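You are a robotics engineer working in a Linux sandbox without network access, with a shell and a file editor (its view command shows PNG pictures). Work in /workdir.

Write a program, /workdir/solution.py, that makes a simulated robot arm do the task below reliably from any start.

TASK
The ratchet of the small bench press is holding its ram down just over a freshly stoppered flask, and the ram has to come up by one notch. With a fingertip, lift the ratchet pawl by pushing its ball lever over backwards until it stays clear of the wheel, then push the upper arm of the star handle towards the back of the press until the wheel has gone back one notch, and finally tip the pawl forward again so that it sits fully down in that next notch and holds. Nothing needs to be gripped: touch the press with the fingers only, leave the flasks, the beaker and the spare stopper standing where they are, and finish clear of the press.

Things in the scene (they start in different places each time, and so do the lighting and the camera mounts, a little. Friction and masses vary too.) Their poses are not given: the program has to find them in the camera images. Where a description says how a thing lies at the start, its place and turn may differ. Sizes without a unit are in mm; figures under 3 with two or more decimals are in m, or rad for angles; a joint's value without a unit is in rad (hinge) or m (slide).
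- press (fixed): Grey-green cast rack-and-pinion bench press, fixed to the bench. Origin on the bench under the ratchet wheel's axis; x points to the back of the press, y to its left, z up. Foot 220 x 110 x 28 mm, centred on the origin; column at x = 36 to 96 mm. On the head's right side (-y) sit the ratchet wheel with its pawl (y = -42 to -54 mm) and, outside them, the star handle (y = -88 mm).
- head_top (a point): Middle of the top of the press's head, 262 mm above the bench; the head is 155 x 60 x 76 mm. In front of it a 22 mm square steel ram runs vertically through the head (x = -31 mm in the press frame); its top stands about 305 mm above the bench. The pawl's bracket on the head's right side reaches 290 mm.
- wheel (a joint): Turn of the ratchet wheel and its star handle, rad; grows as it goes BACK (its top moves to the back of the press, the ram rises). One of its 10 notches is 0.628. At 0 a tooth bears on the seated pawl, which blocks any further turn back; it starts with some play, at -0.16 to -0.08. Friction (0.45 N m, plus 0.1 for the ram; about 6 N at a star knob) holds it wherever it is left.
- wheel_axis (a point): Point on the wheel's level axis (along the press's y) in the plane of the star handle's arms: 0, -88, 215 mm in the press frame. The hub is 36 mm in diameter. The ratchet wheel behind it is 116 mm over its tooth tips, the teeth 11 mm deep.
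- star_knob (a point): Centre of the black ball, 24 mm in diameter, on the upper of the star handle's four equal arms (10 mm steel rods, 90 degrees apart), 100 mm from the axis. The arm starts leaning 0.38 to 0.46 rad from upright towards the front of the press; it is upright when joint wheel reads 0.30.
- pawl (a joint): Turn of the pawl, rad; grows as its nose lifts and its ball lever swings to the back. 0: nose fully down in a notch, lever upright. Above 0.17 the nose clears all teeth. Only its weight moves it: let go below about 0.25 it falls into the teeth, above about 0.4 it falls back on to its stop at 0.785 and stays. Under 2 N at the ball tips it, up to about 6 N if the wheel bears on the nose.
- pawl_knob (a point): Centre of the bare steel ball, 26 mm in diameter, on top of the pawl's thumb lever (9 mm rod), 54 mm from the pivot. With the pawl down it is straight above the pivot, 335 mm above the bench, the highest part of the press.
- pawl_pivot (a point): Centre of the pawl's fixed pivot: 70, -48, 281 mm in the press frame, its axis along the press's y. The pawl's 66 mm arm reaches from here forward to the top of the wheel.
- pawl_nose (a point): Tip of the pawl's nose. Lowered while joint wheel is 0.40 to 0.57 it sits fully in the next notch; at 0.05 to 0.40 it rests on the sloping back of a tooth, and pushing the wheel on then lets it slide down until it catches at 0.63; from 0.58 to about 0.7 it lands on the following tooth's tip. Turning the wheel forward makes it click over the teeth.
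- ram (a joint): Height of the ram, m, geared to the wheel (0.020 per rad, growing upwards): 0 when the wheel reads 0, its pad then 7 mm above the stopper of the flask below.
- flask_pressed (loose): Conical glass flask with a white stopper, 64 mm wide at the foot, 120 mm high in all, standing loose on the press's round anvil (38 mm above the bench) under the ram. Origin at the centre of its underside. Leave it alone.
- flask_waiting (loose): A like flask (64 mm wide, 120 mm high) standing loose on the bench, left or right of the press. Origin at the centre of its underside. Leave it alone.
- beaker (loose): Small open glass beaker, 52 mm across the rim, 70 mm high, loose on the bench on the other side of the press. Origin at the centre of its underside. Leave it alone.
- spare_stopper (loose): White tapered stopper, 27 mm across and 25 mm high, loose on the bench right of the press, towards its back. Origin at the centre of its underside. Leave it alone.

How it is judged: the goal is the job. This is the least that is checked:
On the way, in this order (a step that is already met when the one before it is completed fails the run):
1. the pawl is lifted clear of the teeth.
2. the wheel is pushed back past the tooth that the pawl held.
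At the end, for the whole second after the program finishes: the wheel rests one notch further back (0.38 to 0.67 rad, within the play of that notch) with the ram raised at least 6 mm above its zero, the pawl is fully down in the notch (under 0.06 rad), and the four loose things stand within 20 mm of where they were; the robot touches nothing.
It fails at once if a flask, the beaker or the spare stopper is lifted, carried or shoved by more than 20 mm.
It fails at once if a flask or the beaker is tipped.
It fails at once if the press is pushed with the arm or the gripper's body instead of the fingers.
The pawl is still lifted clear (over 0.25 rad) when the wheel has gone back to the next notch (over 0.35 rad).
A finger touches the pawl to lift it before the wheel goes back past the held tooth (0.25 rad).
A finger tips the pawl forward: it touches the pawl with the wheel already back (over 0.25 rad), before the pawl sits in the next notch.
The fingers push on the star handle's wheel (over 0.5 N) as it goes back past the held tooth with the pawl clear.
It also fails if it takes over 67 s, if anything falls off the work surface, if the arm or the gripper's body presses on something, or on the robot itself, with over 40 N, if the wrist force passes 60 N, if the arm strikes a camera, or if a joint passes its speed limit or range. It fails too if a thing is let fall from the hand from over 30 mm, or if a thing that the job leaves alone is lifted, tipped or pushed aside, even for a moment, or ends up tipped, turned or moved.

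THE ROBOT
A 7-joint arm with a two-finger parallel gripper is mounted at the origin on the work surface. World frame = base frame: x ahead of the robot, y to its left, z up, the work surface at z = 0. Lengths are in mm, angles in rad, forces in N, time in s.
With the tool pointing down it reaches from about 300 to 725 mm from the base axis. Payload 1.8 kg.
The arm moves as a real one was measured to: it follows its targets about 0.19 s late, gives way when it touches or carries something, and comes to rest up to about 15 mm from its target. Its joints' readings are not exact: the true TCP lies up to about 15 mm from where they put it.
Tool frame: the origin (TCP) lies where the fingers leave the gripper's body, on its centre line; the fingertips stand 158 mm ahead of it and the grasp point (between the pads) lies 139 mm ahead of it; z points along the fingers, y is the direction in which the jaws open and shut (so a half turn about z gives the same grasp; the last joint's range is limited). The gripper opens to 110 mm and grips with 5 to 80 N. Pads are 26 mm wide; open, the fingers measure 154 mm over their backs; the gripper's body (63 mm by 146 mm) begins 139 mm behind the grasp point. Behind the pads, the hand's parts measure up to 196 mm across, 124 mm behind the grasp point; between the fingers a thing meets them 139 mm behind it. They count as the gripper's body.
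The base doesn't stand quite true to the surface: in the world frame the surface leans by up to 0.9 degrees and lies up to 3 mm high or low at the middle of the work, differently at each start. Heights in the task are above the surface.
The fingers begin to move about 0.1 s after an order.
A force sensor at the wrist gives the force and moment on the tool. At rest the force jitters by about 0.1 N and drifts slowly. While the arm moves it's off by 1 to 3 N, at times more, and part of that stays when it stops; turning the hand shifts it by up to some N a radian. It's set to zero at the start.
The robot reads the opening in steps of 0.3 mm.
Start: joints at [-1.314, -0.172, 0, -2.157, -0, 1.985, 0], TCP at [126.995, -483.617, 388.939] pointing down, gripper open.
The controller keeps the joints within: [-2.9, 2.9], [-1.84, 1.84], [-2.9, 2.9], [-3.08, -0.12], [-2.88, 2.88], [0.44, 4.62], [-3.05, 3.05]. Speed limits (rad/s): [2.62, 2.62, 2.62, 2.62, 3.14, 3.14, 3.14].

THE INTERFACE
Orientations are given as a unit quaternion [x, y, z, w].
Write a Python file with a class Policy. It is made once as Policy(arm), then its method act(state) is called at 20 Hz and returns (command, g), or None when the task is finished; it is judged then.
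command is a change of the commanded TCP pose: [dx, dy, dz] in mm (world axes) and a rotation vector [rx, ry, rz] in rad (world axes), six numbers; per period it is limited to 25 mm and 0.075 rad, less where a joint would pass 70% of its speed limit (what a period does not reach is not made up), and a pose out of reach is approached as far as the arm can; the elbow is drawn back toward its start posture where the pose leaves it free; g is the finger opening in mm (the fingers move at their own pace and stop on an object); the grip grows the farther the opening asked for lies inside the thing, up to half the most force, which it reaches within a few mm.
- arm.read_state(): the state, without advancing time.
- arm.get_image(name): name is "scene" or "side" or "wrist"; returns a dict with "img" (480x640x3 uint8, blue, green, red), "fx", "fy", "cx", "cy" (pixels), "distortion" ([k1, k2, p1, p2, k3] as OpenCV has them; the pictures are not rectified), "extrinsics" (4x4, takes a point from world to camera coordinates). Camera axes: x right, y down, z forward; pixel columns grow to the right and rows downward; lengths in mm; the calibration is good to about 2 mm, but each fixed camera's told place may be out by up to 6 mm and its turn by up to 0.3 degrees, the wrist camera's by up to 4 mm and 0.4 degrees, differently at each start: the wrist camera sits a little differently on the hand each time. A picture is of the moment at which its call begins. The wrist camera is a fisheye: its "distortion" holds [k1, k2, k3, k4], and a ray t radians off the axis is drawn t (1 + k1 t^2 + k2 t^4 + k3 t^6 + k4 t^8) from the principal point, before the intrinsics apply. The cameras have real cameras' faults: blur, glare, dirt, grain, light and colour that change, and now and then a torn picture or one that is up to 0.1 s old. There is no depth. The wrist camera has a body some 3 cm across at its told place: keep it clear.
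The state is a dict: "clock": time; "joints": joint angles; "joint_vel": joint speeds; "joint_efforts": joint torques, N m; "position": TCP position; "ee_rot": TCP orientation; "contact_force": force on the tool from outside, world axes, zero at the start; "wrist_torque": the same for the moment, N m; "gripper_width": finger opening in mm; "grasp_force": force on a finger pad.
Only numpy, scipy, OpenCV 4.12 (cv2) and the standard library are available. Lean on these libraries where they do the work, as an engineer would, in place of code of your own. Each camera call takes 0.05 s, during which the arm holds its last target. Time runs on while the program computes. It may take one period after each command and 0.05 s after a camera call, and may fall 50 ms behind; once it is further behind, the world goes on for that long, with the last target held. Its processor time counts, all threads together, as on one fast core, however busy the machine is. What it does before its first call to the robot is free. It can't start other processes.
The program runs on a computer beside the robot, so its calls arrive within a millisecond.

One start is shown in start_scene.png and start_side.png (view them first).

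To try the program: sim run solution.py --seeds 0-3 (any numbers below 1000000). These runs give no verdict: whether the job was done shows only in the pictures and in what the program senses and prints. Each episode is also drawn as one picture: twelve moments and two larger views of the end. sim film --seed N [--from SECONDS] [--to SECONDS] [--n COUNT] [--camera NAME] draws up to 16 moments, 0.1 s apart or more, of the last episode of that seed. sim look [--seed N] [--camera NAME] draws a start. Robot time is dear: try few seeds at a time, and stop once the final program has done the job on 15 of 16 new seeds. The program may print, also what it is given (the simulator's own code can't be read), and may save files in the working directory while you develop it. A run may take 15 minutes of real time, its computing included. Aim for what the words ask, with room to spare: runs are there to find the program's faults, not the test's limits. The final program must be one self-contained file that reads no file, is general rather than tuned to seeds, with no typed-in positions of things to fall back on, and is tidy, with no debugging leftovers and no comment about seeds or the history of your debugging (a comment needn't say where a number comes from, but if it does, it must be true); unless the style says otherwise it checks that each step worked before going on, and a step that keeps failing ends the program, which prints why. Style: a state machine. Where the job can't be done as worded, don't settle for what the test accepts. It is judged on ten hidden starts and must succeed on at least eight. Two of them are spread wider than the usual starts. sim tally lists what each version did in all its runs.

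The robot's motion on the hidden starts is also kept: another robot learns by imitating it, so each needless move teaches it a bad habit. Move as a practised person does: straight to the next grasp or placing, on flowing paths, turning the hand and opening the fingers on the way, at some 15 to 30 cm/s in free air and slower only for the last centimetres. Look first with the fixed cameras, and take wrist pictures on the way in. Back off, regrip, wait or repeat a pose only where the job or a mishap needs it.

View /workdir/start_scene.png

View /workdir/start_side.png

```bash
cd /workdir; ls -la; sim --help; sim run --help; sim look --help; sim film --help; python3 -c "import cv2,scipy,numpy;print(cv2.__version__,scipy.__version__,numpy.__version__)"; nproc
```

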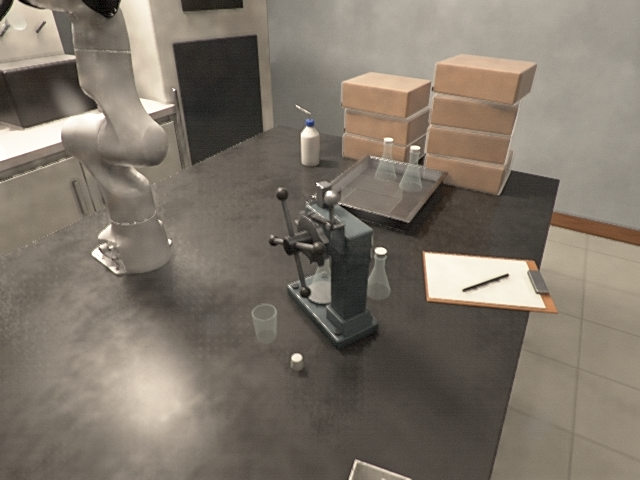

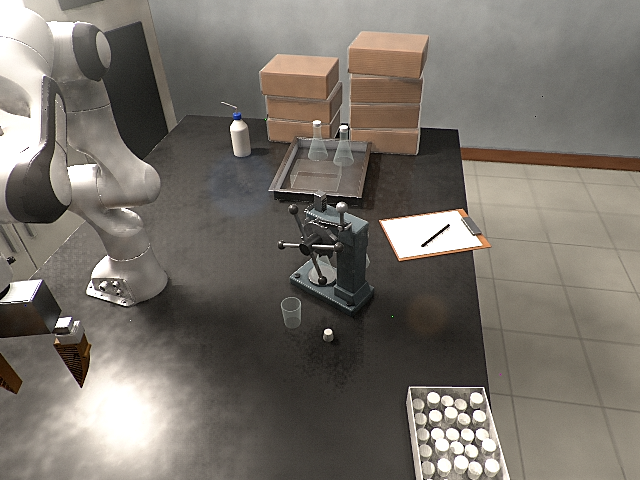

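```text
total 880
drwxr-xr-x  3 agent agent   4096 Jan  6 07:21 .
drwxr-xr-x 23 root  root    4096 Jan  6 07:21 ..
drwxr-xr-x  2 agent agent   4096 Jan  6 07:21 pics
-rw-r--r--  1 agent agent 407054 Jan  1  1970 start_scene.png
-rw-r--r--  1 agent agent 477615 Jan  1  1970 start_side.png
usage: sim [-h] {run,look,film,tally} ...

positional arguments:
  {run,look,film,tally}

options:
  -h, --help            show this help message and exit
usage: sim run [-h] [--seeds SEEDS] [--film] program

positional arguments:
  program

options:
  -h, --help     show this help message and exit
  --seeds SEEDS
  --film
usage: sim look [-h] [--seed SEED] [--camera CAMERA]

options:
  -h, --help       show this help message and exit
  --seed SEED
  --camera CAMERA
usage: sim film [-h] [--seed SEED] [--from START] [--to STOP] [--n N]
                [--camera CAMERA]

options:
  -h, --help       show this help message and exit
  --seed SEED
  --from START
  --to STOP
  --n N
  --camera CAMERA
4.12.0 1.16.1 2.3.5
4
```

```bash
cd /workdir; sim look --seed 1; sim look --seed 2 --camera wrist; ls pics; sim tally
mkdir -p data
cat > probe.py <<'E'
import numpy as np, pickle, time
class Policy:
    def __init__(s, arm): s.arm=arm
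    def act(s, st):
        d={'st':st}
        for c in ['scene','side','wrist']:
            d[c]=[s.arm.get_image(c) for _ in range(2)]
        key=int(abs(d['scene'][0]['extrinsics'][0,3])*1000)
        pickle.dump(d,open('data/start_%d_%d.pkl'%(time.time()*10,key),'wb'))
        print(st)
        for c in ['scene','side','wrist']:
            print(c,{k:v for k,v in d[c][0].items() if k!='img'}, np.linalg.inv(d[c][0]['extrinsics']))
        return None
E
sim run probe.py --seeds 0-1; ls data pics
```

```text
picture: /workdir/pics/look_1.png
picture: /workdir/pics/look_2.png
look_1.png
look_2.png
no runs yet
seed 0: ran (1.6 s)
  peaks (forces smoothed over 0.04 s; joint_speed as a share of its limit): {'wrist_N': 0.05, 'joint_speed': 0.0}
  printed:
    {'clock': 0.0, 'joints': array([-1.31400309e+00, -1.70206762e-01,  5.99764579e-06, -2.15626901e+00,
           -1.13208664e-07,  1.98496849e+00,  5.76959468e-06]), 'joint_vel': array([-0.00108173, -0.00093568, -0.00058485, -0.00131993,  0.00026294,
            0.00186589,  0.00068028]), 'joint_efforts': array([ -0.05758421, -26.90749329,  -0.23536222,  25.21361385,
             0.7461838 ,   2.65700254,   0.05599888]), 'position': array([ 127.04893974, -483.81687483,  388.38181902]), 'ee_rot': array([ 7.91827020e-01, -6.10745178e-01, -4.33378980e-04, -3.33559235e-04]), 'contact_force': array([0., 0., 0.]), 'wrist_torque': array([-0.00139752, -0.00090397, -0.0021021 ]), 'grasp_force': 0.0, 'gripper_width': 110.432}
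    scene {'fx': 432.1133333333333, 'fy': 431.56666666666666, 'cx': 324.15333333333336, 'cy': 239.78666666666666, 'distortion': array([-0.0562 ,  0.06441,  0.0006 ,  0.00081, -0.02084]), 'extrinsics': array([[ 8.68901282e-01,  4.94965360e-01,  4.45594302e-03,
            -4.80001811e+02],
           [ 2.93259096e-01, -5.07516310e-01, -8.10201393e-01,
             1.38170259e+01],
           [-3.98760160e-01,  7.05291775e-01, -5.86134667e-01,
             1.18932807e+03],
           [ 0.00000000e+00,  0.00000000e+00,  0.00000000e+00,
             1.00000000e+00]])} [[ 8.68901282e-01  2.93259096e-01 -3.98760160e-01  8.87278872e+02]
     [ 4.94965360e-01 -5.07516310e-01  7.05291775e-01 -5.94226670e+02]
     [ 4.45594302e-03 -8.10201393e-01 -5.86134667e-01  7.10439846e+02]
     [ 0.00000000e+00  0.00000000e+00  0.00000000e+00  1.00000000e+00]]
    side {'fx': 462.02, 'fy': 462.15999999999997, 'cx': 323.15333333333336, 'cy': 241.62666666666667, 'distortion': array([ 5.900e-03, -4.444e-02, -1.500e-04, -7.000e-05,  3.001e-02]), 'extrinsics': array([[ 9.86047781e-01,  1.66251256e-01,  8.38405398e-03,
            -5.47922648e+02],
           [ 1.09003232e-01, -6.06799938e-01, -7.87344989e-01,
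             1.07208551e+02],
           [-1.25809650e-01,  7.77273668e-01, -6.16455657e-01,
             1.32651839e+03],
           [ 0.00000000e+00,  0.00000000e+00,  0.00000000e+00,
             1.00000000e+00]])} [[ 9.86047781e-01  1.09003232e-01 -1.25809650e-01  6.95480647e+02]
     [ 1.66251256e-01 -6.06799938e-01  7.77273668e-01 -8.74920841e+02]
     [ 8.38405398e-03 -7.87344989e-01 -6.16455657e-01  9.06743691e+02]
     [ 0.00000000e+00  0.00000000e+00  0.00000000e+00  1.00000000e+00]]
    wrist {'fx': 299.90000000000003, 'fy': 299.96, 'cx': 322.62, 'cy': 251.208, 'distortion': array([-2.25e-02,  9.90e-04, -1.69e-03, -3.00e-05]), 'extrinsics': array([[-9.66997988e-01, -2.54781361e-01,  1.16167095e-03,
            -2.05176509e+01],
           [-2.48618229e-01,  9.44583787e-01,  2.14360550e-01,
             4.60362266e+02],
           [-5.57123684e-02,  2.06997408e-01, -9.76753912e-01,
             5.63071004e+02],
           [ 0.00000000e+00,  0.00000000e+00,  0.00000000e+00,
             1.00000000e+00]])} [[-9.66997988e-01 -2.48618229e-01 -5.57123684e-02  1.25983943e+02]
     [-2.54781361e-01  9.44583787e-01  2.06997408e-01 -5.56632486e+02]
     [ 1.16167095e-03  2.14360550e-01 -9.76753912e-01  4.51322132e+02]
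     [ 0.00000000e+00  0.00000000e+00  0.00000000e+00  1.00000000e+00]]
seed 1: ran (1.6 s)
  peaks (forces smoothed over 0.04 s; joint_speed as a share of its limit): {'wrist_N': 0.05, 'joint_speed': 0.0}
  printed:
    {'clock': 0.0, 'joints': array([-1.31399933e+00, -1.70216437e-01,  1.28349450e-06, -2.15627312e+00,
            8.45483002e-07,  1.98497422e+00, -1.59554944e-06]), 'joint_vel': array([-1.35649682e-03,  1.38878084e-04,  1.55028227e-03,  1.54752754e-03,
            9.75932251e-04,  1.16380644e-03,  5.49637608e-05]), 'joint_efforts': array([  0.32854316, -27.06477875,   0.21889287,  25.18556614,
             0.77692369,   2.64194424,   0.05576354]), 'position': array([ 127.04845499, -483.81643227,  388.38522238]), 'ee_rot': array([ 7.91828881e-01, -6.10742769e-01, -4.28389703e-04, -3.30772074e-04]), 'contact_force': array([0., 0., 0.]), 'wrist_torque': array([ 0.00207437, -0.00474607,  0.00140417]), 'grasp_force': 0.0, 'gripper_width': 110.432}
    scene {'fx': 432.1133333333333, 'fy': 431.56666666666666, 'cx': 324.15333333333336, 'cy': 239.78666666666666, 'distortion': array([-0.0562 ,  0.06441,  0.0006 ,  0.00081, -0.02084]), 'extrinsics': array([[ 8.74549956e-01,  4.84920900e-01, -3.75434796e-03,
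            -4.87646016e+02],
           [ 2.62074840e-01, -4.79134986e-01, -8.37703076e-01,
             3.45131647e+01],
           [-4.08018569e-01,  7.31629268e-01, -5.46113048e-01,
             1.17838688e+03],
           [ 0.00000000e+00,  0.00000000e+00,  0.00000000e+00,
             1.00000000e+00]])} [[ 8.74549956e-01  2.62074840e-01 -4.08018569e-01  8.98229497e+02]
     [ 4.84920900e-01 -4.79134986e-01  7.31629268e-01 -6.09136117e+02]
     [-3.75434796e-03 -8.37703076e-01 -5.46113048e-01  6.70613440e+02]
     [ 0.00000000e+00  0.00000000e+00  0.00000000e+00  1.00000000e+00]]
    side {'fx': 462.02, 'fy': 462.15999999999997, 'cx': 323.15333333333336, 'cy': 241.62666666666667, 'distortion': array([ 5.900e-03, -4.444e-02, -1.500e-04, -7.000e-05,  3.001e-02]), 'extrinsics': array([[ 9.88962528e-01,  1.44020782e-01, -3.48013195e-02,
            -5.43597033e+02],
           [ 6.44401044e-02, -6.29588520e-01, -7.74251748e-01,
             1.33804690e+02],
           [-1.33418853e-01,  7.63463365e-01, -6.31920169e-01,
             1.32915402e+03],
           [ 0.00000000e+00,  0.00000000e+00,  0.00000000e+00,
             1.00000000e+00]])} [[ 9.88962528e-01  6.44401044e-02 -1.33418853e-01  7.06308914e+02]
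     [ 1.44020782e-01 -6.29588520e-01  7.63463365e-01 -8.52229238e+02]
     [-3.48013195e-02 -7.74251748e-01 -6.31920169e-01  9.24599857e+02]
     [ 0.00000000e+00  0.00000000e+00  0.00000000e+00  1.00000000e+00]]
    wrist {'fx': 299.90000000000003, 'fy': 299.96, 'cx': 322.62, 'cy': 251.208, 'distortion': array([-2.25e-02,  9.90e-04, -1.69e-03, -3.00e-05]), 'extrinsics': array([[-9.66997884e-01, -2.54781754e-01,  1.16188926e-03,
            -2.05158916e+01],
           [-2.48619059e-01,  9.44585527e-01,  2.14351919e-01,
             4.60363510e+02],
           [-5.57104615e-02,  2.06988984e-01, -9.76755806e-01,
             5.63074547e+02],
           [ 0.00000000e+00,  0.00000000e+00,  0.00000000e+00,
             1.00000000e+00]])} [[-9.66997884e-01 -2.48619059e-01 -5.57104615e-02  1.25985462e+02]
     [-2.54781754e-01  9.44585527e-01  2.06988984e-01 -5.56630013e+02]
     [ 1.16188926e-03  2.14351919e-01 -9.76755806e-01  4.51330369e+02]
     [ 0.00000000e+00  0.00000000e+00  0.00000000e+00  1.00000000e+00]]
2 run
data:
start_17992200962_487646.pkl
start_17992200979_480001.pkl

pics:
look_1.png
look_2.png
```

View /workdir/pics/look_1.png

View /workdir/pics/look_2.png

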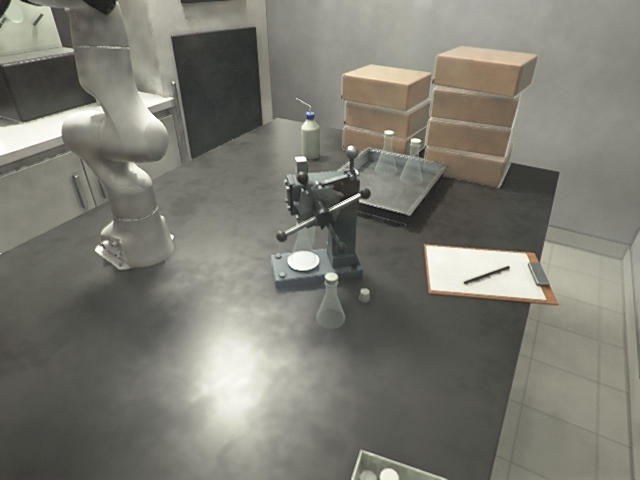

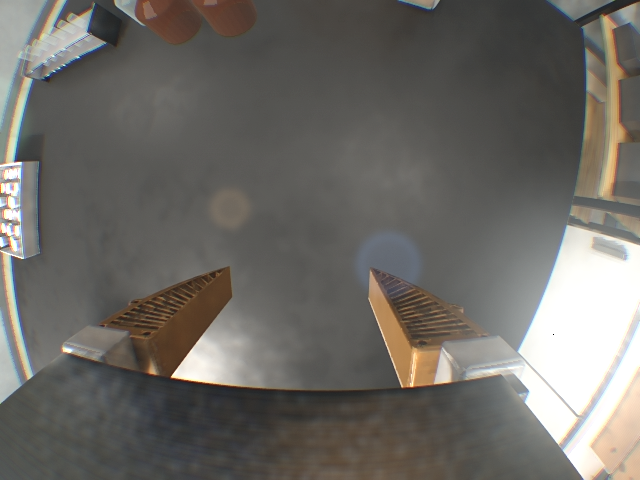

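```bash
cd /workdir; sed -i '/print/d;/for c in \[.scene.,.side.,.wrist.\]:$/{x;s/^/x/;/xx/{x;d};x}' probe.py; cat probe.py; sim run probe.py --seeds 2-11 | grep -c ran; i=0; for f in $(ls data/start_* | sort); do mv $f data/s$i.pkl; i=$((i+1)); done; ls data
cat > view.py <<'E'
import pickle,cv2,numpy as np
for cam in ['scene','side']:
    T=[]
    for i in range(12):
        d=pickle.load(open(f'data/s{i}.pkl','rb'))[cam][0]
        E=d['extrinsics'];p=E@[540,0,170,1];u=int(d['fx']*p[0]/p[2]+d['cx']);v=int(d['fy']*p[1]/p[2]+d['cy'])
        T.append(cv2.resize(d['img'][v-100:v+100,u-100:u+100],None,fx=2.4,fy=2.4,interpolation=cv2.INTER_CUBIC))
    cv2.imwrite(f'pics/{cam}_all.png',np.vstack([np.hstack(T[k:k+4]) for k in (0,4,8)]))
E
python3 view.py
```

View /workdir/pics/scene_all.png

View /workdir/pics/side_all.png

```text
import numpy as np, pickle, time
class Policy:
    def __init__(s, arm): s.arm=arm
    def act(s, st):
        d={'st':st}
        for c in ['scene','side','wrist']:
            d[c]=[s.arm.get_image(c) for _ in range(2)]
        key=int(abs(d['scene'][0]['extrinsics'][0,3])*1000)
        pickle.dump(d,open('data/start_%d_%d.pkl'%(time.time()*10,key),'wb'))
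        return None
10
s0.pkl
s1.pkl
s10.pkl
s11.pkl
s2.pkl
s3.pkl
s4.pkl
s5.pkl
s6.pkl
s7.pkl
s8.pkl
s9.pkl
```

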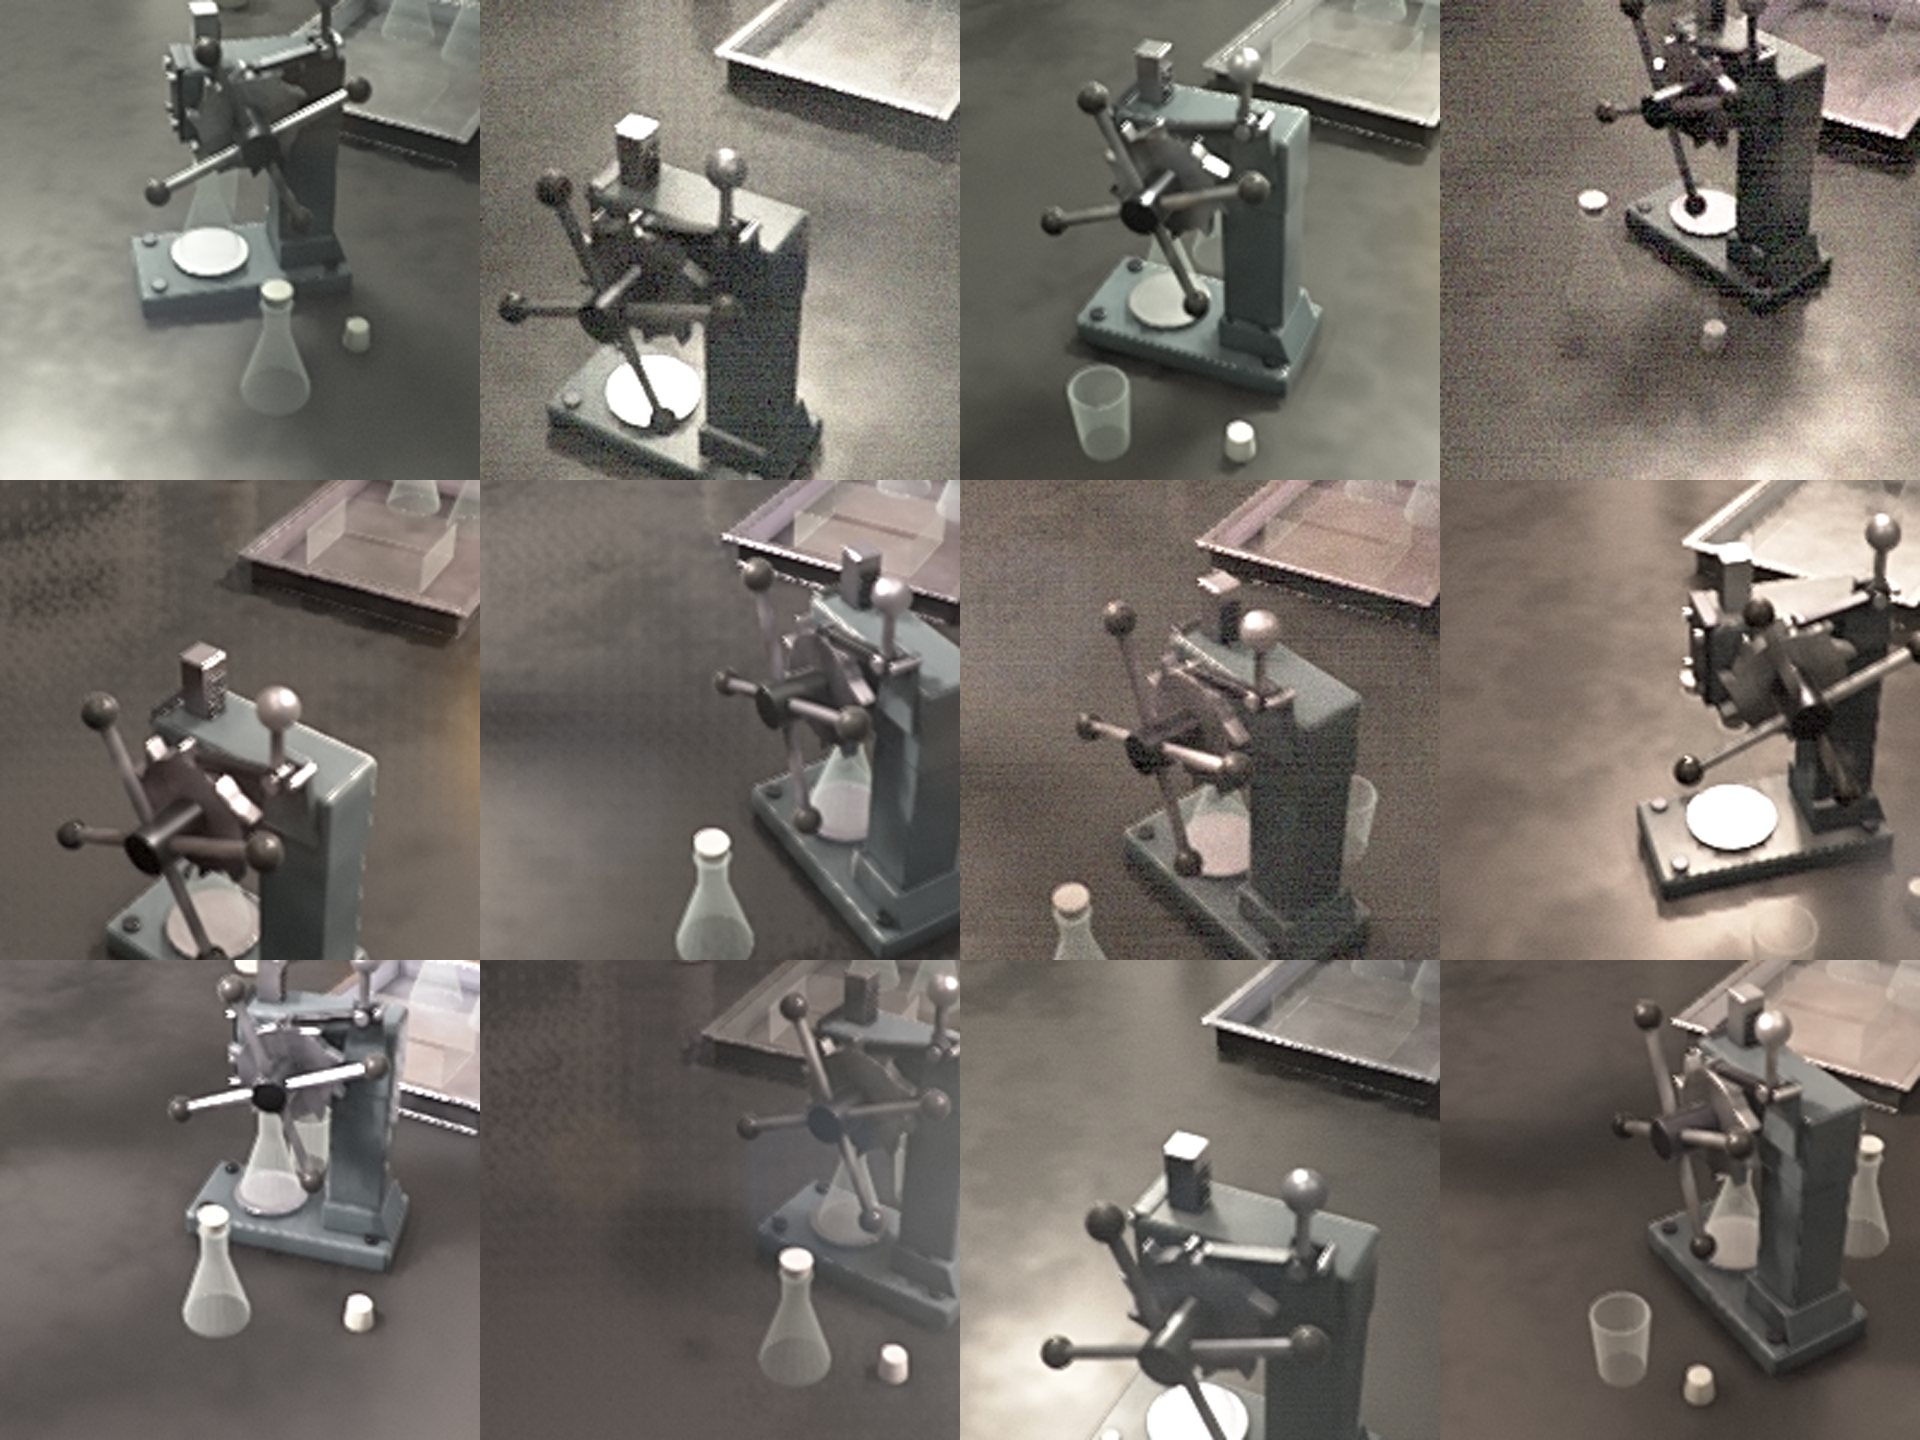

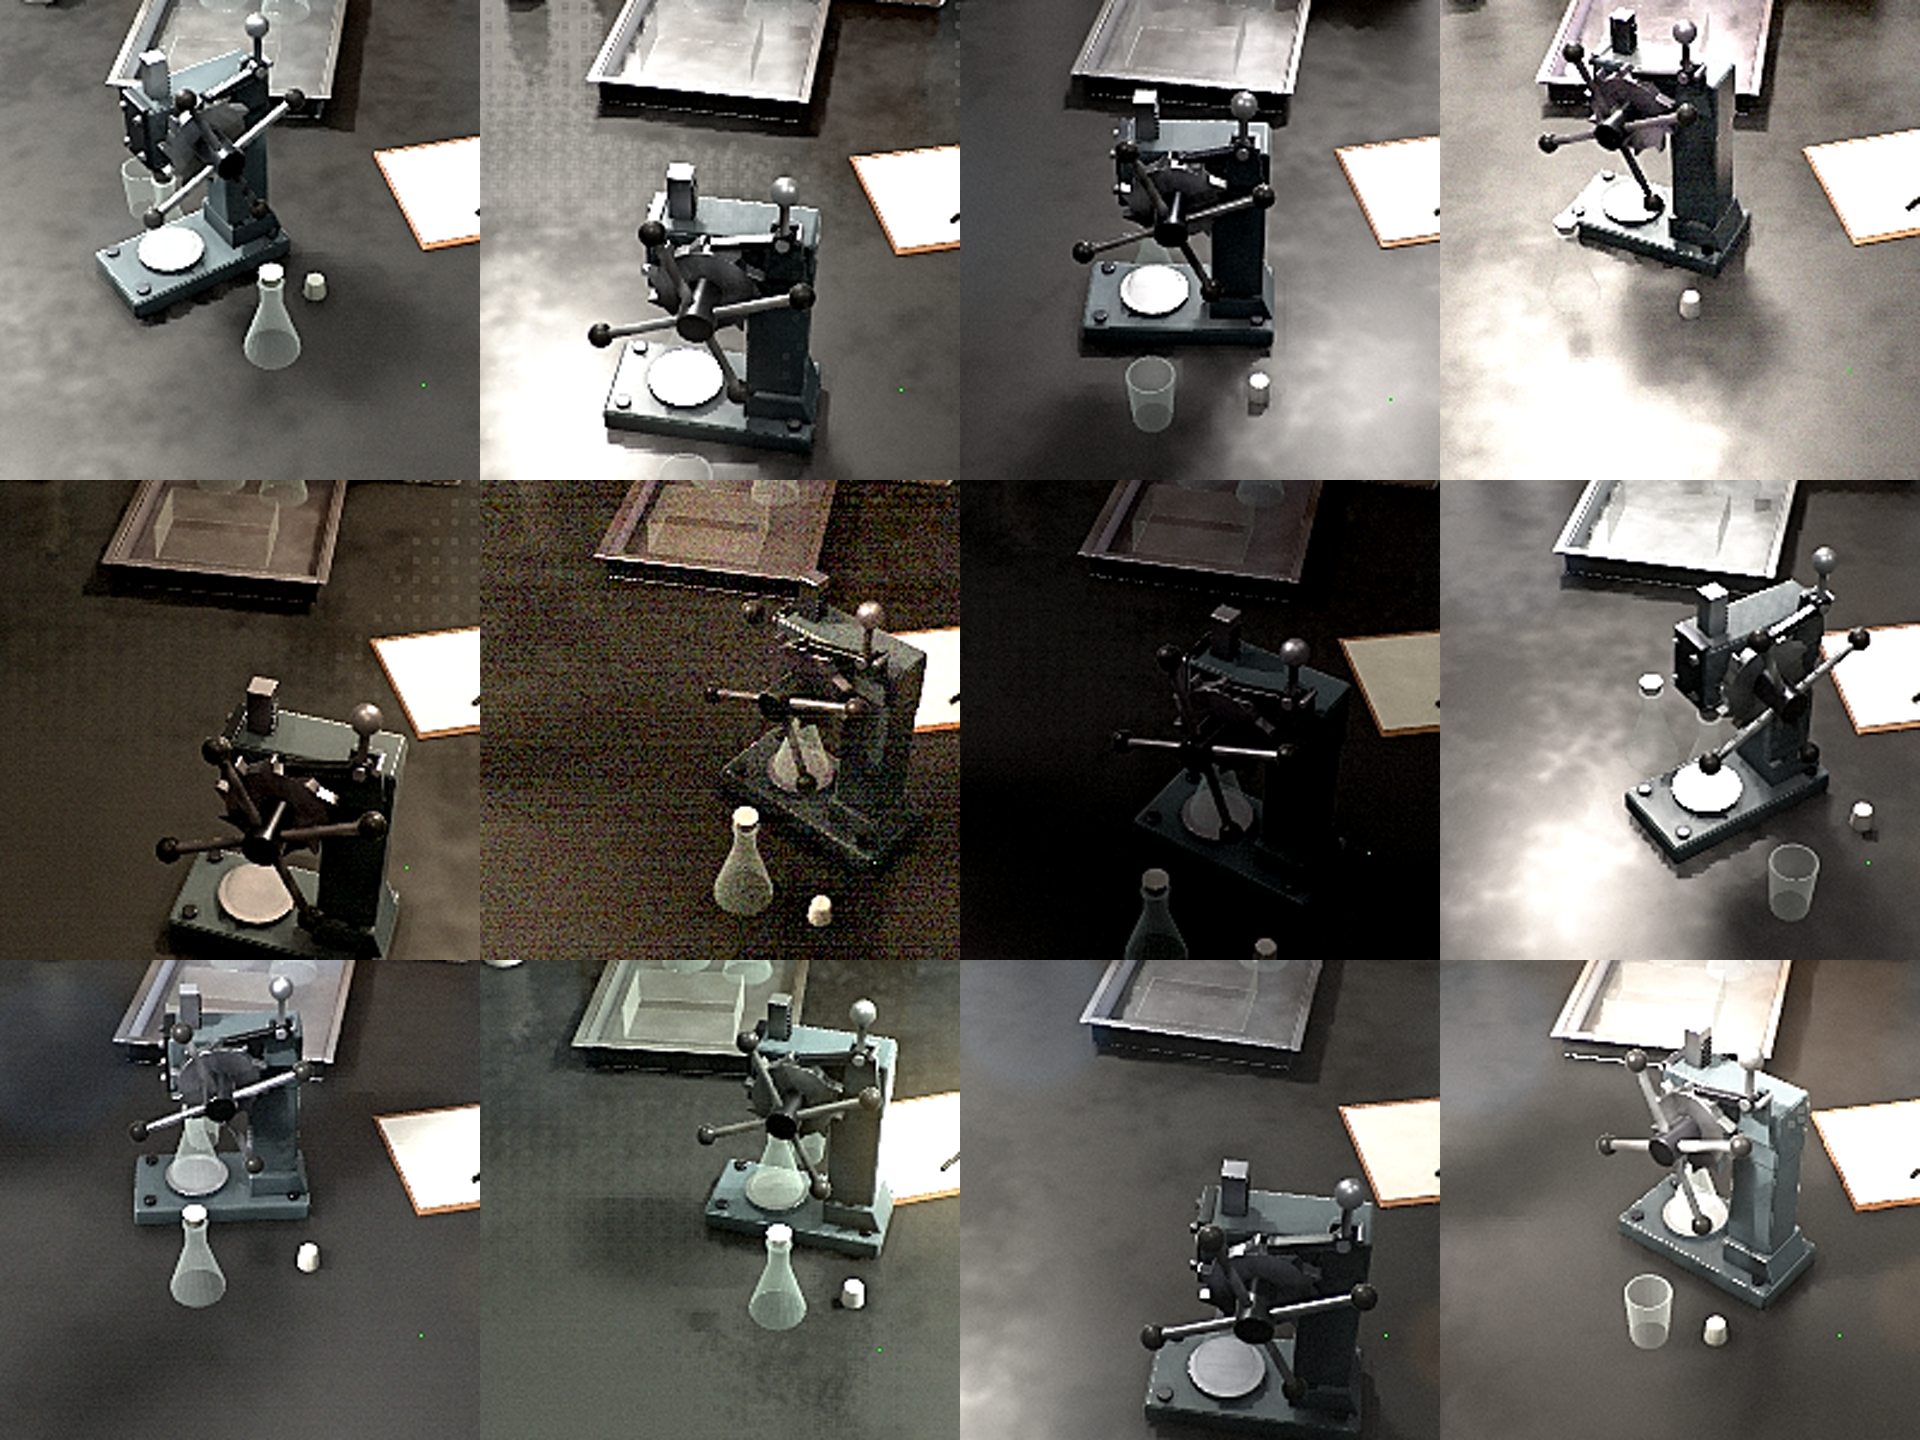

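```bash
cd /workdir; cat > vis.py <<'E'
import cv2
import numpy as np
from scipy import ndimage
from scipy.spatial.transform import Rotation

cv2.setNumThreads(1)
EX, EY, EZ = np.eye(3)

AXIS = np.array([0.0, -88.0, 215.0])
PIVOT = np.array([70.0, -48.0, 281.0])
STAR_ARM, STAR_BALL, UPRIGHT = 100.0, 12.0, 0.30
LEVER, PAWL_BALL, PAWL_STOP = 54.0, 13.0, 0.785
BODY, STAR, PAWL = 0, 1, 2

def spoke(a):
    return np.array([np.sin(a), 0.0, np.cos(a)])

def unit(v):
    return v / (np.linalg.norm(v, axis=-1, keepdims=True) + 1e-9)

def press_solids(wheel, pawl):
    boxes = [((-110, -55, 0), (110, 55, 28)), ((36, -28, 28), (96, 28, 186)), ((-59, -30, 186), (96, 30, 262)),
             ((-42, -11, 262), (-20, 11, 305 + 20 * wheel))]
    rods = [((-31, 0, 28), (-31, 0, 38), 42, BODY, True), ((0, -42, 215), (0, -54, 215), 52, BODY, False),
            ((0, -54, 215), (0, -98, 215), 18, BODY, True),
            (PIVOT, PIVOT + LEVER * spoke(pawl), 4.5, PAWL, True)]
    balls = [(PIVOT + LEVER * spoke(pawl), PAWL_BALL, PAWL)]
    for k in range(4):
        end = AXIS + STAR_ARM * spoke(wheel - UPRIGHT + k * np.pi / 2)
        rods.append((AXIS, end, 5, STAR, True))
        balls.append((end, STAR_BALL, STAR))
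    return boxes, rods, balls

def press_edges(eye, wheel, pawl, step):
    boxes, rods, balls = press_solids(wheel, pawl)
    out = []
    def line(a, b, part):
        n = max(int(np.linalg.norm(b - a) / step), 1)
        s = (np.arange(n)[:, None] + 0.5) / n
        out.append((a + s * (b - a), np.tile(unit(b - a), (n, 1)), np.full(n, part)))
    def circle(c, normal, r, part, dens=1):
        u = unit(np.cross(normal, EX + 0.1 * EY + .2*EZ)); v = np.cross(normal, u)
        n = int(dens * 2 * np.pi * r / step)
        a = np.arange(n)[:, None] * 2 * np.pi / n
        out.append((c + r * (np.cos(a) * u + np.sin(a) * v), np.cos(a) * v - np.sin(a) * u, np.full(n, part)))
    for bi,(lo, hi) in enumerate(boxes):
        c = np.array([lo, hi], float)
        for k in range(3):
            for i in (0, 1):
                for j in (0, 1):
                    a = np.zeros(3); a[(k+1)%3] = c[i,(k+1)%3]; a[(k+2)%3] = c[j,(k+2)%3]
                    b = a.copy(); a[k], b[k] = c[0,k], c[1,k]
                    if bi>0 and k<2 and (a[2]==c[0,2] or bi==1): continue
                    line(a, b, BODY)
    for a, b, r, part, drawn in rods:
        if not drawn: continue
        a, b = np.array(a, float), np.array(b, float)
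        d = unit(b - a)
        side = r * unit(np.cross(d, eye - (a + b) / 2))
        line(a + side, b + side, part); line(a - side, b - side, part)
        if part == BODY: circle(b, d, r, part)
    for c, r, part in balls:
        circle(c, unit(eye - c), r, part, 1.5)
    P, T, part = (np.concatenate(x) for x in zip(*out))
    D = unit(eye - P)
    O = P + 1.0 * D
    hidden = np.zeros(len(P), bool)
    for lo, hi in boxes:
        t0, t1 = (np.add(lo, .3) - O) / D, (np.subtract(hi, .3) - O) / D
        near, far = np.minimum(t0, t1).max(1), np.maximum(t0, t1).min(1)
        hidden |= (far > near) & (far > 0)
    for a, b, r, _, _ in rods:
        a = np.array(a, float); L = np.linalg.norm(b - a); d = (b - a) / L
        o, od, dd = O - a, (O - a) @ d, D @ d + 1e-9
        A = 1 - dd**2; B = (o * D).sum(1) - od * dd; C = (o * o).sum(1) - od**2 - (r - .4)**2
        root = np.sqrt(np.maximum(B * B - A * C, 0))
        t0, t1 = (.3 - od) / dd, (L - .3 - od) / dd
        near = np.maximum((-B - root) / A, np.minimum(t0, t1)); far = np.minimum((-B + root) / A, np.maximum(t0, t1))
        hidden |= (far > near) & (far > 0)
    for c, r, _ in balls:
        t = np.maximum(((c - O) * D).sum(1), 0)
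        hidden |= np.linalg.norm(O + t[:, None] * D - c, axis=1) < r - .4
    return P[~hidden], T[~hidden], part[~hidden]

class View:
    def __init__(self, shot, fisheye=False):
        self.img = shot["img"]; self.fisheye = fisheye
        self.K = np.array([[shot["fx"], 0, shot["cx"]], [0, shot["fy"], shot["cy"]], [0, 0, 1]])
        self.dist = np.asarray(shot["distortion"], float)
        E = np.asarray(shot["extrinsics"], float)
        self.R, self.t = E[:3, :3], E[:3, 3]
        self.eye = -self.R.T @ self.t
    def project(self, W):
        C = (W @ self.R.T + self.t).reshape(-1, 1, 3)
        f = cv2.fisheye.projectPoints if self.fisheye else cv2.projectPoints
        return f(C, np.zeros(3), np.zeros(3), self.K, self.dist)[0].reshape(-1, 2)

def rotz(a):
    return Rotation.from_rotvec([0, 0, a]).as_matrix()

def edge_field(img, sigma):
    g = np.sqrt(cv2.GaussianBlur(img.astype(np.float32).mean(2), (0, 0), 0.9) + 4)
    gx, gy = cv2.Sobel(g, -1, 1, 0), cv2.Sobel(g, -1, 0, 1)
    m = gx * gx + gy * gy
    w = 1 / (m + 0.5*cv2.GaussianBlur(m,(0,0),3) + 6 * np.median(m[::4, ::4]) + 1e-3)
    return cv2.GaussianBlur(np.dstack([(gx * gx - gy * gy) * w, 2 * gx * gy * w]), (0, 0), sigma)

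def score_grid(v, field, xs, ys, yaw, step):
    G = np.stack(np.meshgrid(xs, ys, [0.0], indexing="ij"), -1).reshape(-1, 3)
    mid = G.mean(0); R = rotz(yaw)
    P, T, _ = press_edges((v.eye - mid) @ R, -0.12, 0, step)
    P, T = P @ R.T, T @ R.T
    M = v.K @ v.R
    a = (G @ M.T + v.K @ v.t).astype(np.float32); b = (P @ M.T).astype(np.float32)
    h0 = (mid + P) @ M.T + v.K @ v.t; h1 = h0 + T @ M.T
    d = unit(h1[:, :2] / h1[:, 2:] - h0[:, :2] / h0[:, 2:])
    want = np.stack([d[:, 1]**2 - d[:, 0]**2, -2 * d[:, 0] * d[:, 1]], 1).astype(np.float32)
    iz = 1 / (a[:, 2:] + b[:, 2])
    f = cv2.remap(field, (a[:, :1] + b[:, 0]) * iz, (a[:, 1:2] + b[:, 1]) * iz, cv2.INTER_NEAREST)
    return (f.reshape(len(G), -1) @ want.ravel()).reshape(len(xs), len(ys)) / len(P)
E
cat > t1.py <<'E'
from vis import *
import pickle,time
tiles=[];poses=[]
for i in range(12):
    d=pickle.load(open(f'data/s{i}.pkl','rb'))
    t=time.process_time()
    xs=np.arange(350,760,7.);ys=np.arange(-260,260,7.);yaws=np.radians(np.arange(-66,67,6))
    V=[View(d[c][0]) for c in ('scene','side')]
    S=[]
    for v in V:
        f=edge_field(cv2.undistort(v.img,v.K,v.dist),1.2)
        S.append(np.array([score_grid(v,f,xs,ys,a,14) for a in yaws]))
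    tot=sum(ndimage.maximum_filter(s,(1,3,3))+s for s in S)/4
    k=np.unravel_index(tot.argmax(),tot.shape)
    m=tot.copy();m[max(k[0]-3,0):k[0]+4,max(k[1]-5,0):k[1]+6,max(k[2]-5,0):k[2]+6]=0
    pose=(xs[k[1]],ys[k[2]],yaws[k[0]]);poses.append(pose)
    ind=[np.unravel_index(s.argmax(),s.shape) for s in S]
    print(i,pose[:2],np.degrees(pose[2]).round(),tot.max().round(3),m.max().round(3),[(int(xs[q[1]]),int(ys[q[2]]),int(np.degrees(yaws[q[0]])),round(float(s.max()),3)) for q,s in zip(ind,S)],round(time.process_time()-t,2))
    for v in V:
        R=rotz(pose[2]);o=np.array([pose[0],pose[1],0])
        P,T,_=press_edges((v.eye-o)@R,-.12,0,6);uv=v.project(P@R.T+o)
        c=v.project((o+[0,0,170])[None])[0].astype(int)-[65,90]
        im=cv2.resize(v.img[c[1]:c[1]+180,c[0]:c[0]+130],None,fx=2.4,fy=2.4,interpolation=cv2.INTER_CUBIC)
        for p in (uv-c+.5)*2.4: cv2.circle(im,tuple(p.astype(int).tolist()),1,(0,255,0),-1)
        tiles.append(im)
cv2.imwrite('pics/fit.png',np.vstack([np.hstack(tiles[k:k+6]) for k in range(0,24,6)]))
pickle.dump(poses,open('data/poses.pk','wb'))
E
OMP_NUM_THREADS=1 OPENBLAS_NUM_THREADS=1 python3 t1.py
```

View /workdir/pics/fit.png

```text
0 (np.float64(448.0), np.float64(153.0)) 42.0 0.284 0.107 [(448, 153, 42, 0.326), (448, 153, 42, 0.243)] 0.53
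1 (np.float64(546.0), np.float64(-71.0)) 0.0 0.284 0.108 [(539, -64, 0, 0.263), (546, -71, 0, 0.329)] 0.47
2 (np.float64(504.0), np.float64(55.0)) 6.0 0.296 0.125 [(497, 62, 6, 0.317), (504, 55, 6, 0.315)] 0.5
3 (np.float64(476.0), np.float64(209.0)) -18.0 0.244 0.095 [(476, 209, -18, 0.234), (476, 209, -18, 0.255)] 0.49
4 (np.float64(602.0), np.float64(-113.0)) -6.0 0.278 0.087 [(602, -113, -6, 0.271), (602, -113, -6, 0.286)] 0.5
5 (np.float64(644.0), np.float64(69.0)) -30.0 0.21 0.076 [(644, 69, -29, 0.236), (644, 69, -29, 0.185)] 0.51
6 (np.float64(588.0), np.float64(-8.0)) -24.0 0.202 0.088 [(588, -15, -24, 0.215), (588, -8, -24, 0.197)] 0.48
7 (np.float64(581.0), np.float64(69.0)) 48.0 0.277 0.114 [(581, 69, 48, 0.306), (581, 62, 48, 0.25)] 0.48
8 (np.float64(483.0), np.float64(195.0)) 12.0 0.228 0.084 [(483, 195, 12, 0.254), (476, 195, 12, 0.247)] 0.51
9 (np.float64(616.0), np.float64(181.0)) -12.0 0.259 0.116 [(616, 181, -12, 0.266), (609, 181, -6, 0.262)] 0.56
10 (np.float64(623.0), np.float64(-106.0)) 6.0 0.294 0.092 [(623, -106, 6, 0.307), (623, -106, 6, 0.281)] 0.49
11 (np.float64(560.0), np.float64(104.0)) -30.0 0.244 0.104 [(560, 104, -29, 0.261), (560, 111, -29, 0.24)] 0.49
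```

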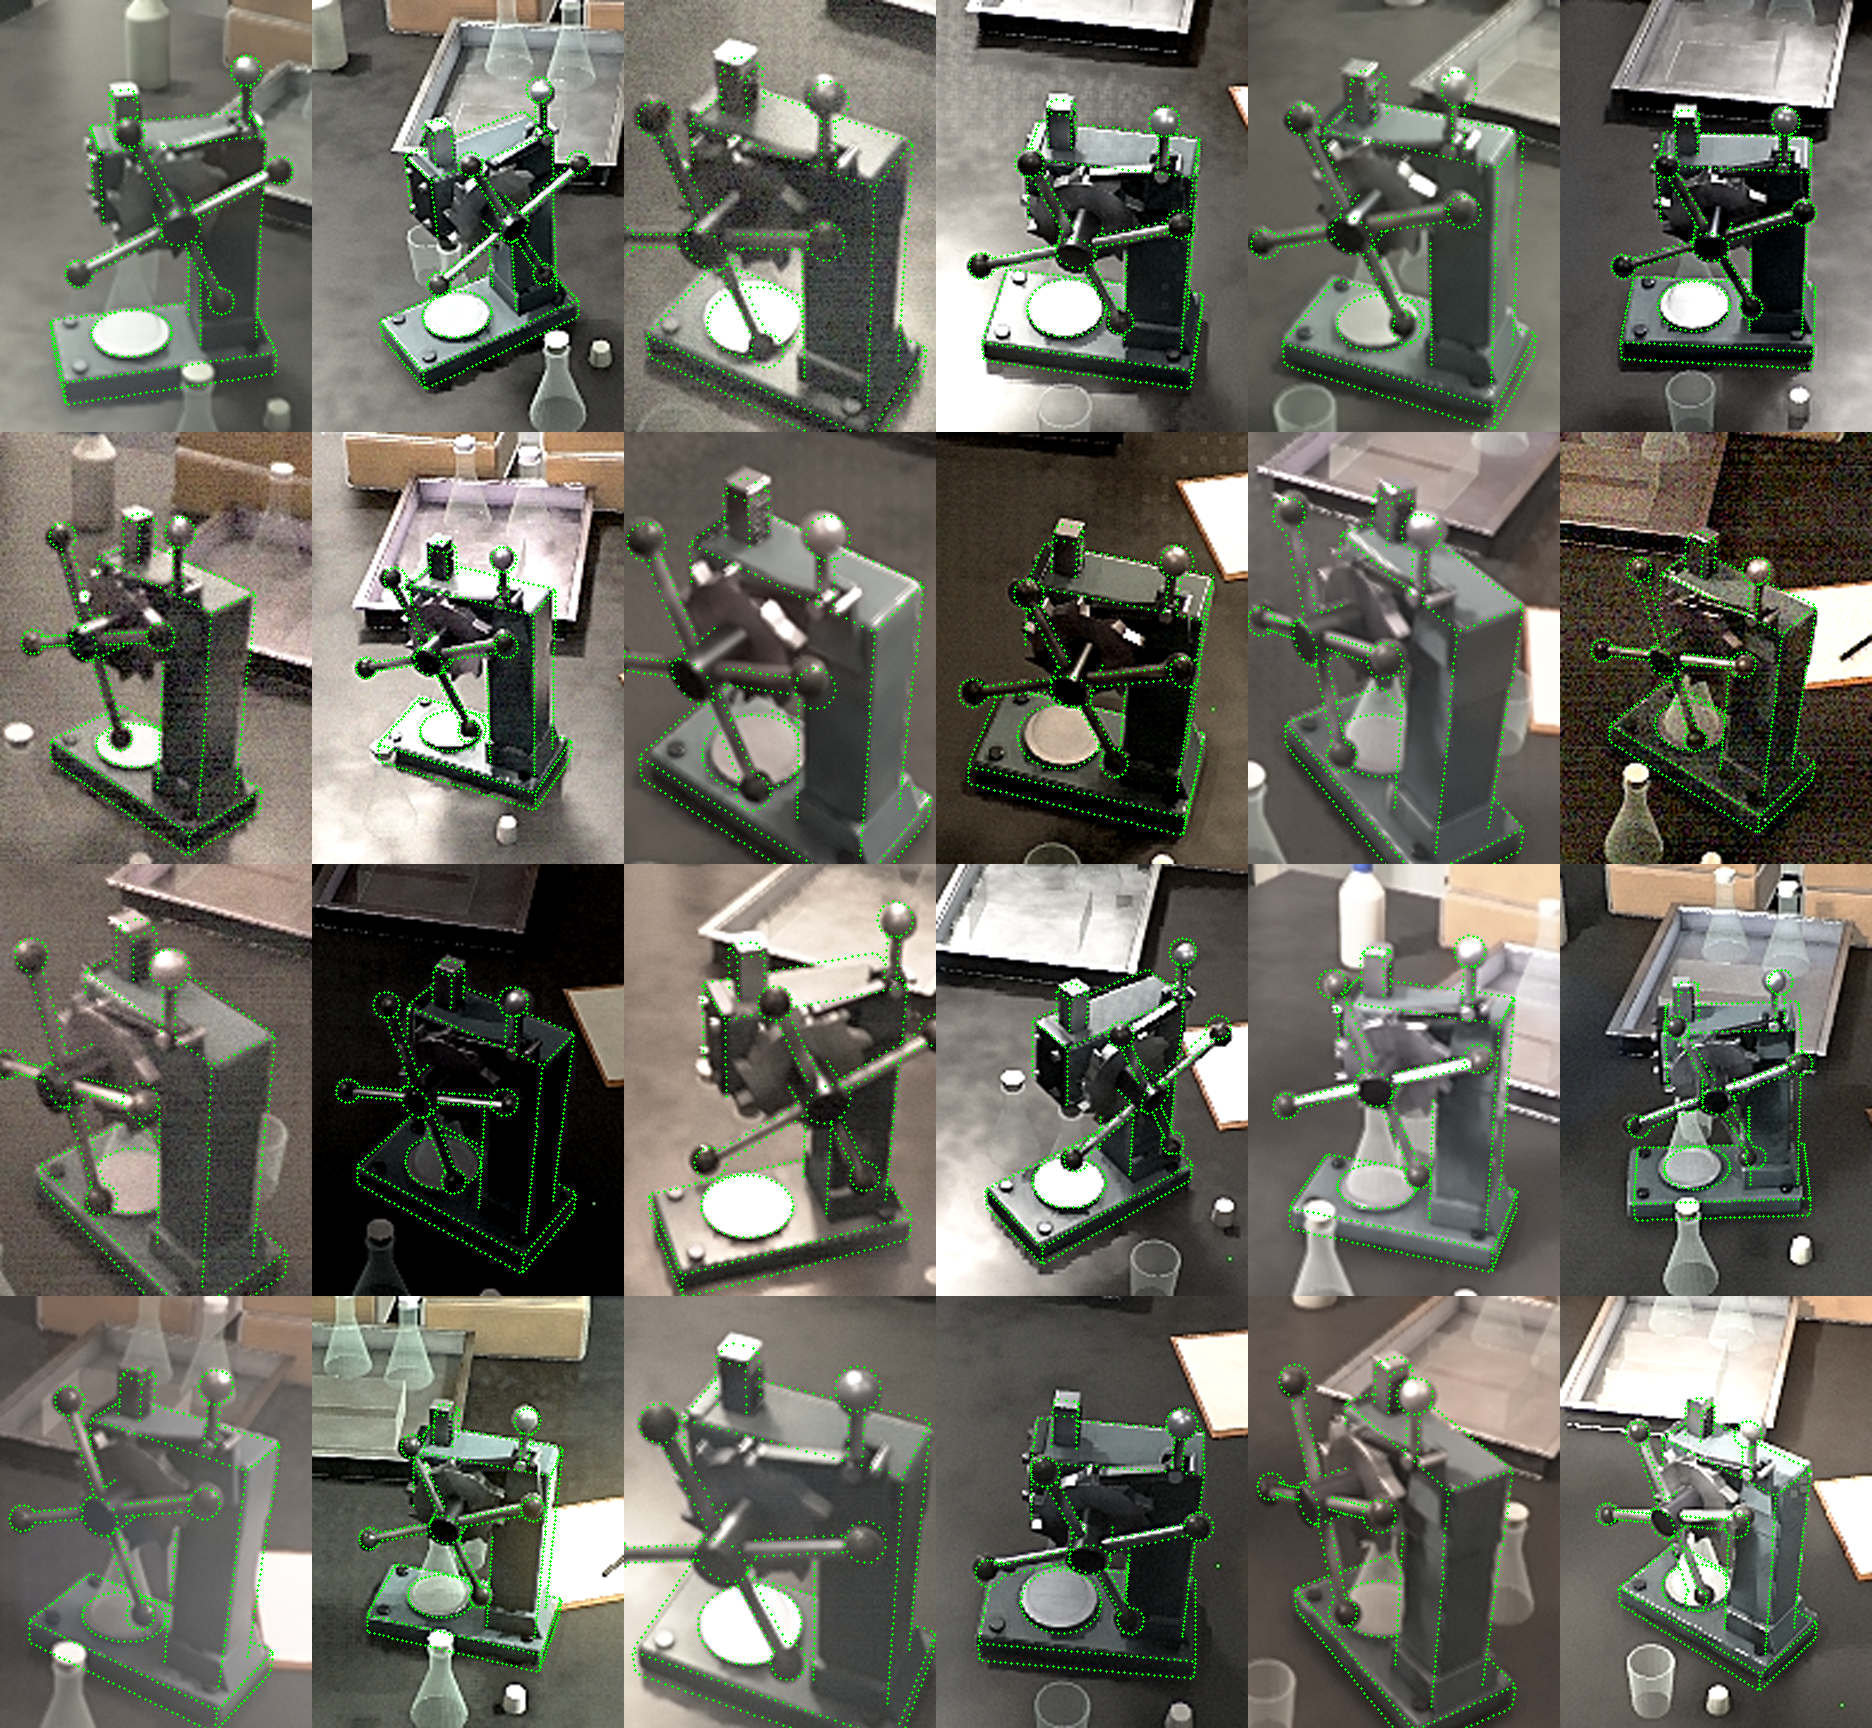

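```bash
cd /workdir; cat > kin.py <<'E'
import numpy as np
from scipy.spatial.transform import Rotation as Ro
DH=[(0,333,0),(0,0,-np.pi/2),(0,316,np.pi/2),(82.5,0,np.pi/2),(-82.5,384,-np.pi/2),(0,0,np.pi/2),(88,0,np.pi/2)]
def fk(q):
    T=np.eye(4)
    for (a,d,al),t in zip(DH,q):
        ca,sa,c,s=np.cos(al),np.sin(al),np.cos(t),np.sin(t)
        T=T@np.array([[c,-s,0,a],[s*ca,c*ca,-sa,-d*sa],[s*sa,c*sa,ca,d*ca],[0,0,0,1]])
    return T
if __name__=='__main__':
    import pickle
    st=pickle.load(open('data/s0.pkl','rb'))['st']
    T=fk(st['joints']);print(np.linalg.inv(T)@np.r_[st['position'],1],(Ro.from_matrix(T[:3,:3]).inv()*Ro.from_quat(st['ee_rot'])).as_rotvec())
    L=(np.linalg.inv(T)@np.r_[st['position'],1])[2]+158
    l1,l2=np.hypot(316,82.5),np.hypot(384,82.5)
    for z in (305,325,350):
      for tilt in (0,10,15,20,25,30,40):
        t=np.radians(tilt);o=[]
        for bend in (0,.5,.7,.9):
            D=np.sqrt(l1**2+l2**2+2*l1*l2*np.cos(bend))
            dz=z+L*np.cos(t)-88*np.sin(t)-333
            o.append(round(np.sqrt(D*D-dz*dz)+L*np.sin(t)+88*np.cos(t)))
        print(z,tilt,o)
E
python3 kin.py
```

```text
[-4.26325641e-14 -5.25801624e-13  1.90500000e+02  1.00000000e+00] [ 1.79890824e-15 -1.32814766e-17 -4.45062980e-16]
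305 0 [732, 707, 683, 652]
305 10 [801, 777, 753, 722]
305 15 [835, 811, 788, 757]
305 20 [869, 845, 822, 792]
305 25 [901, 878, 855, 825]
305 30 [932, 909, 886, 857]
305 40 [987, 964, 942, 914]
325 0 [722, 696, 672, 640]
325 10 [791, 767, 743, 711]
325 15 [826, 802, 778, 747]
325 20 [860, 836, 813, 782]
325 25 [894, 870, 847, 816]
325 30 [925, 901, 879, 849]
325 40 [982, 959, 937, 907]
350 0 [708, 682, 657, 624]
350 10 [778, 753, 729, 696]
350 15 [814, 789, 765, 733]
350 20 [849, 824, 800, 769]
350 25 [883, 858, 835, 804]
350 30 [915, 891, 868, 838]
350 40 [974, 950, 928, 899]
```

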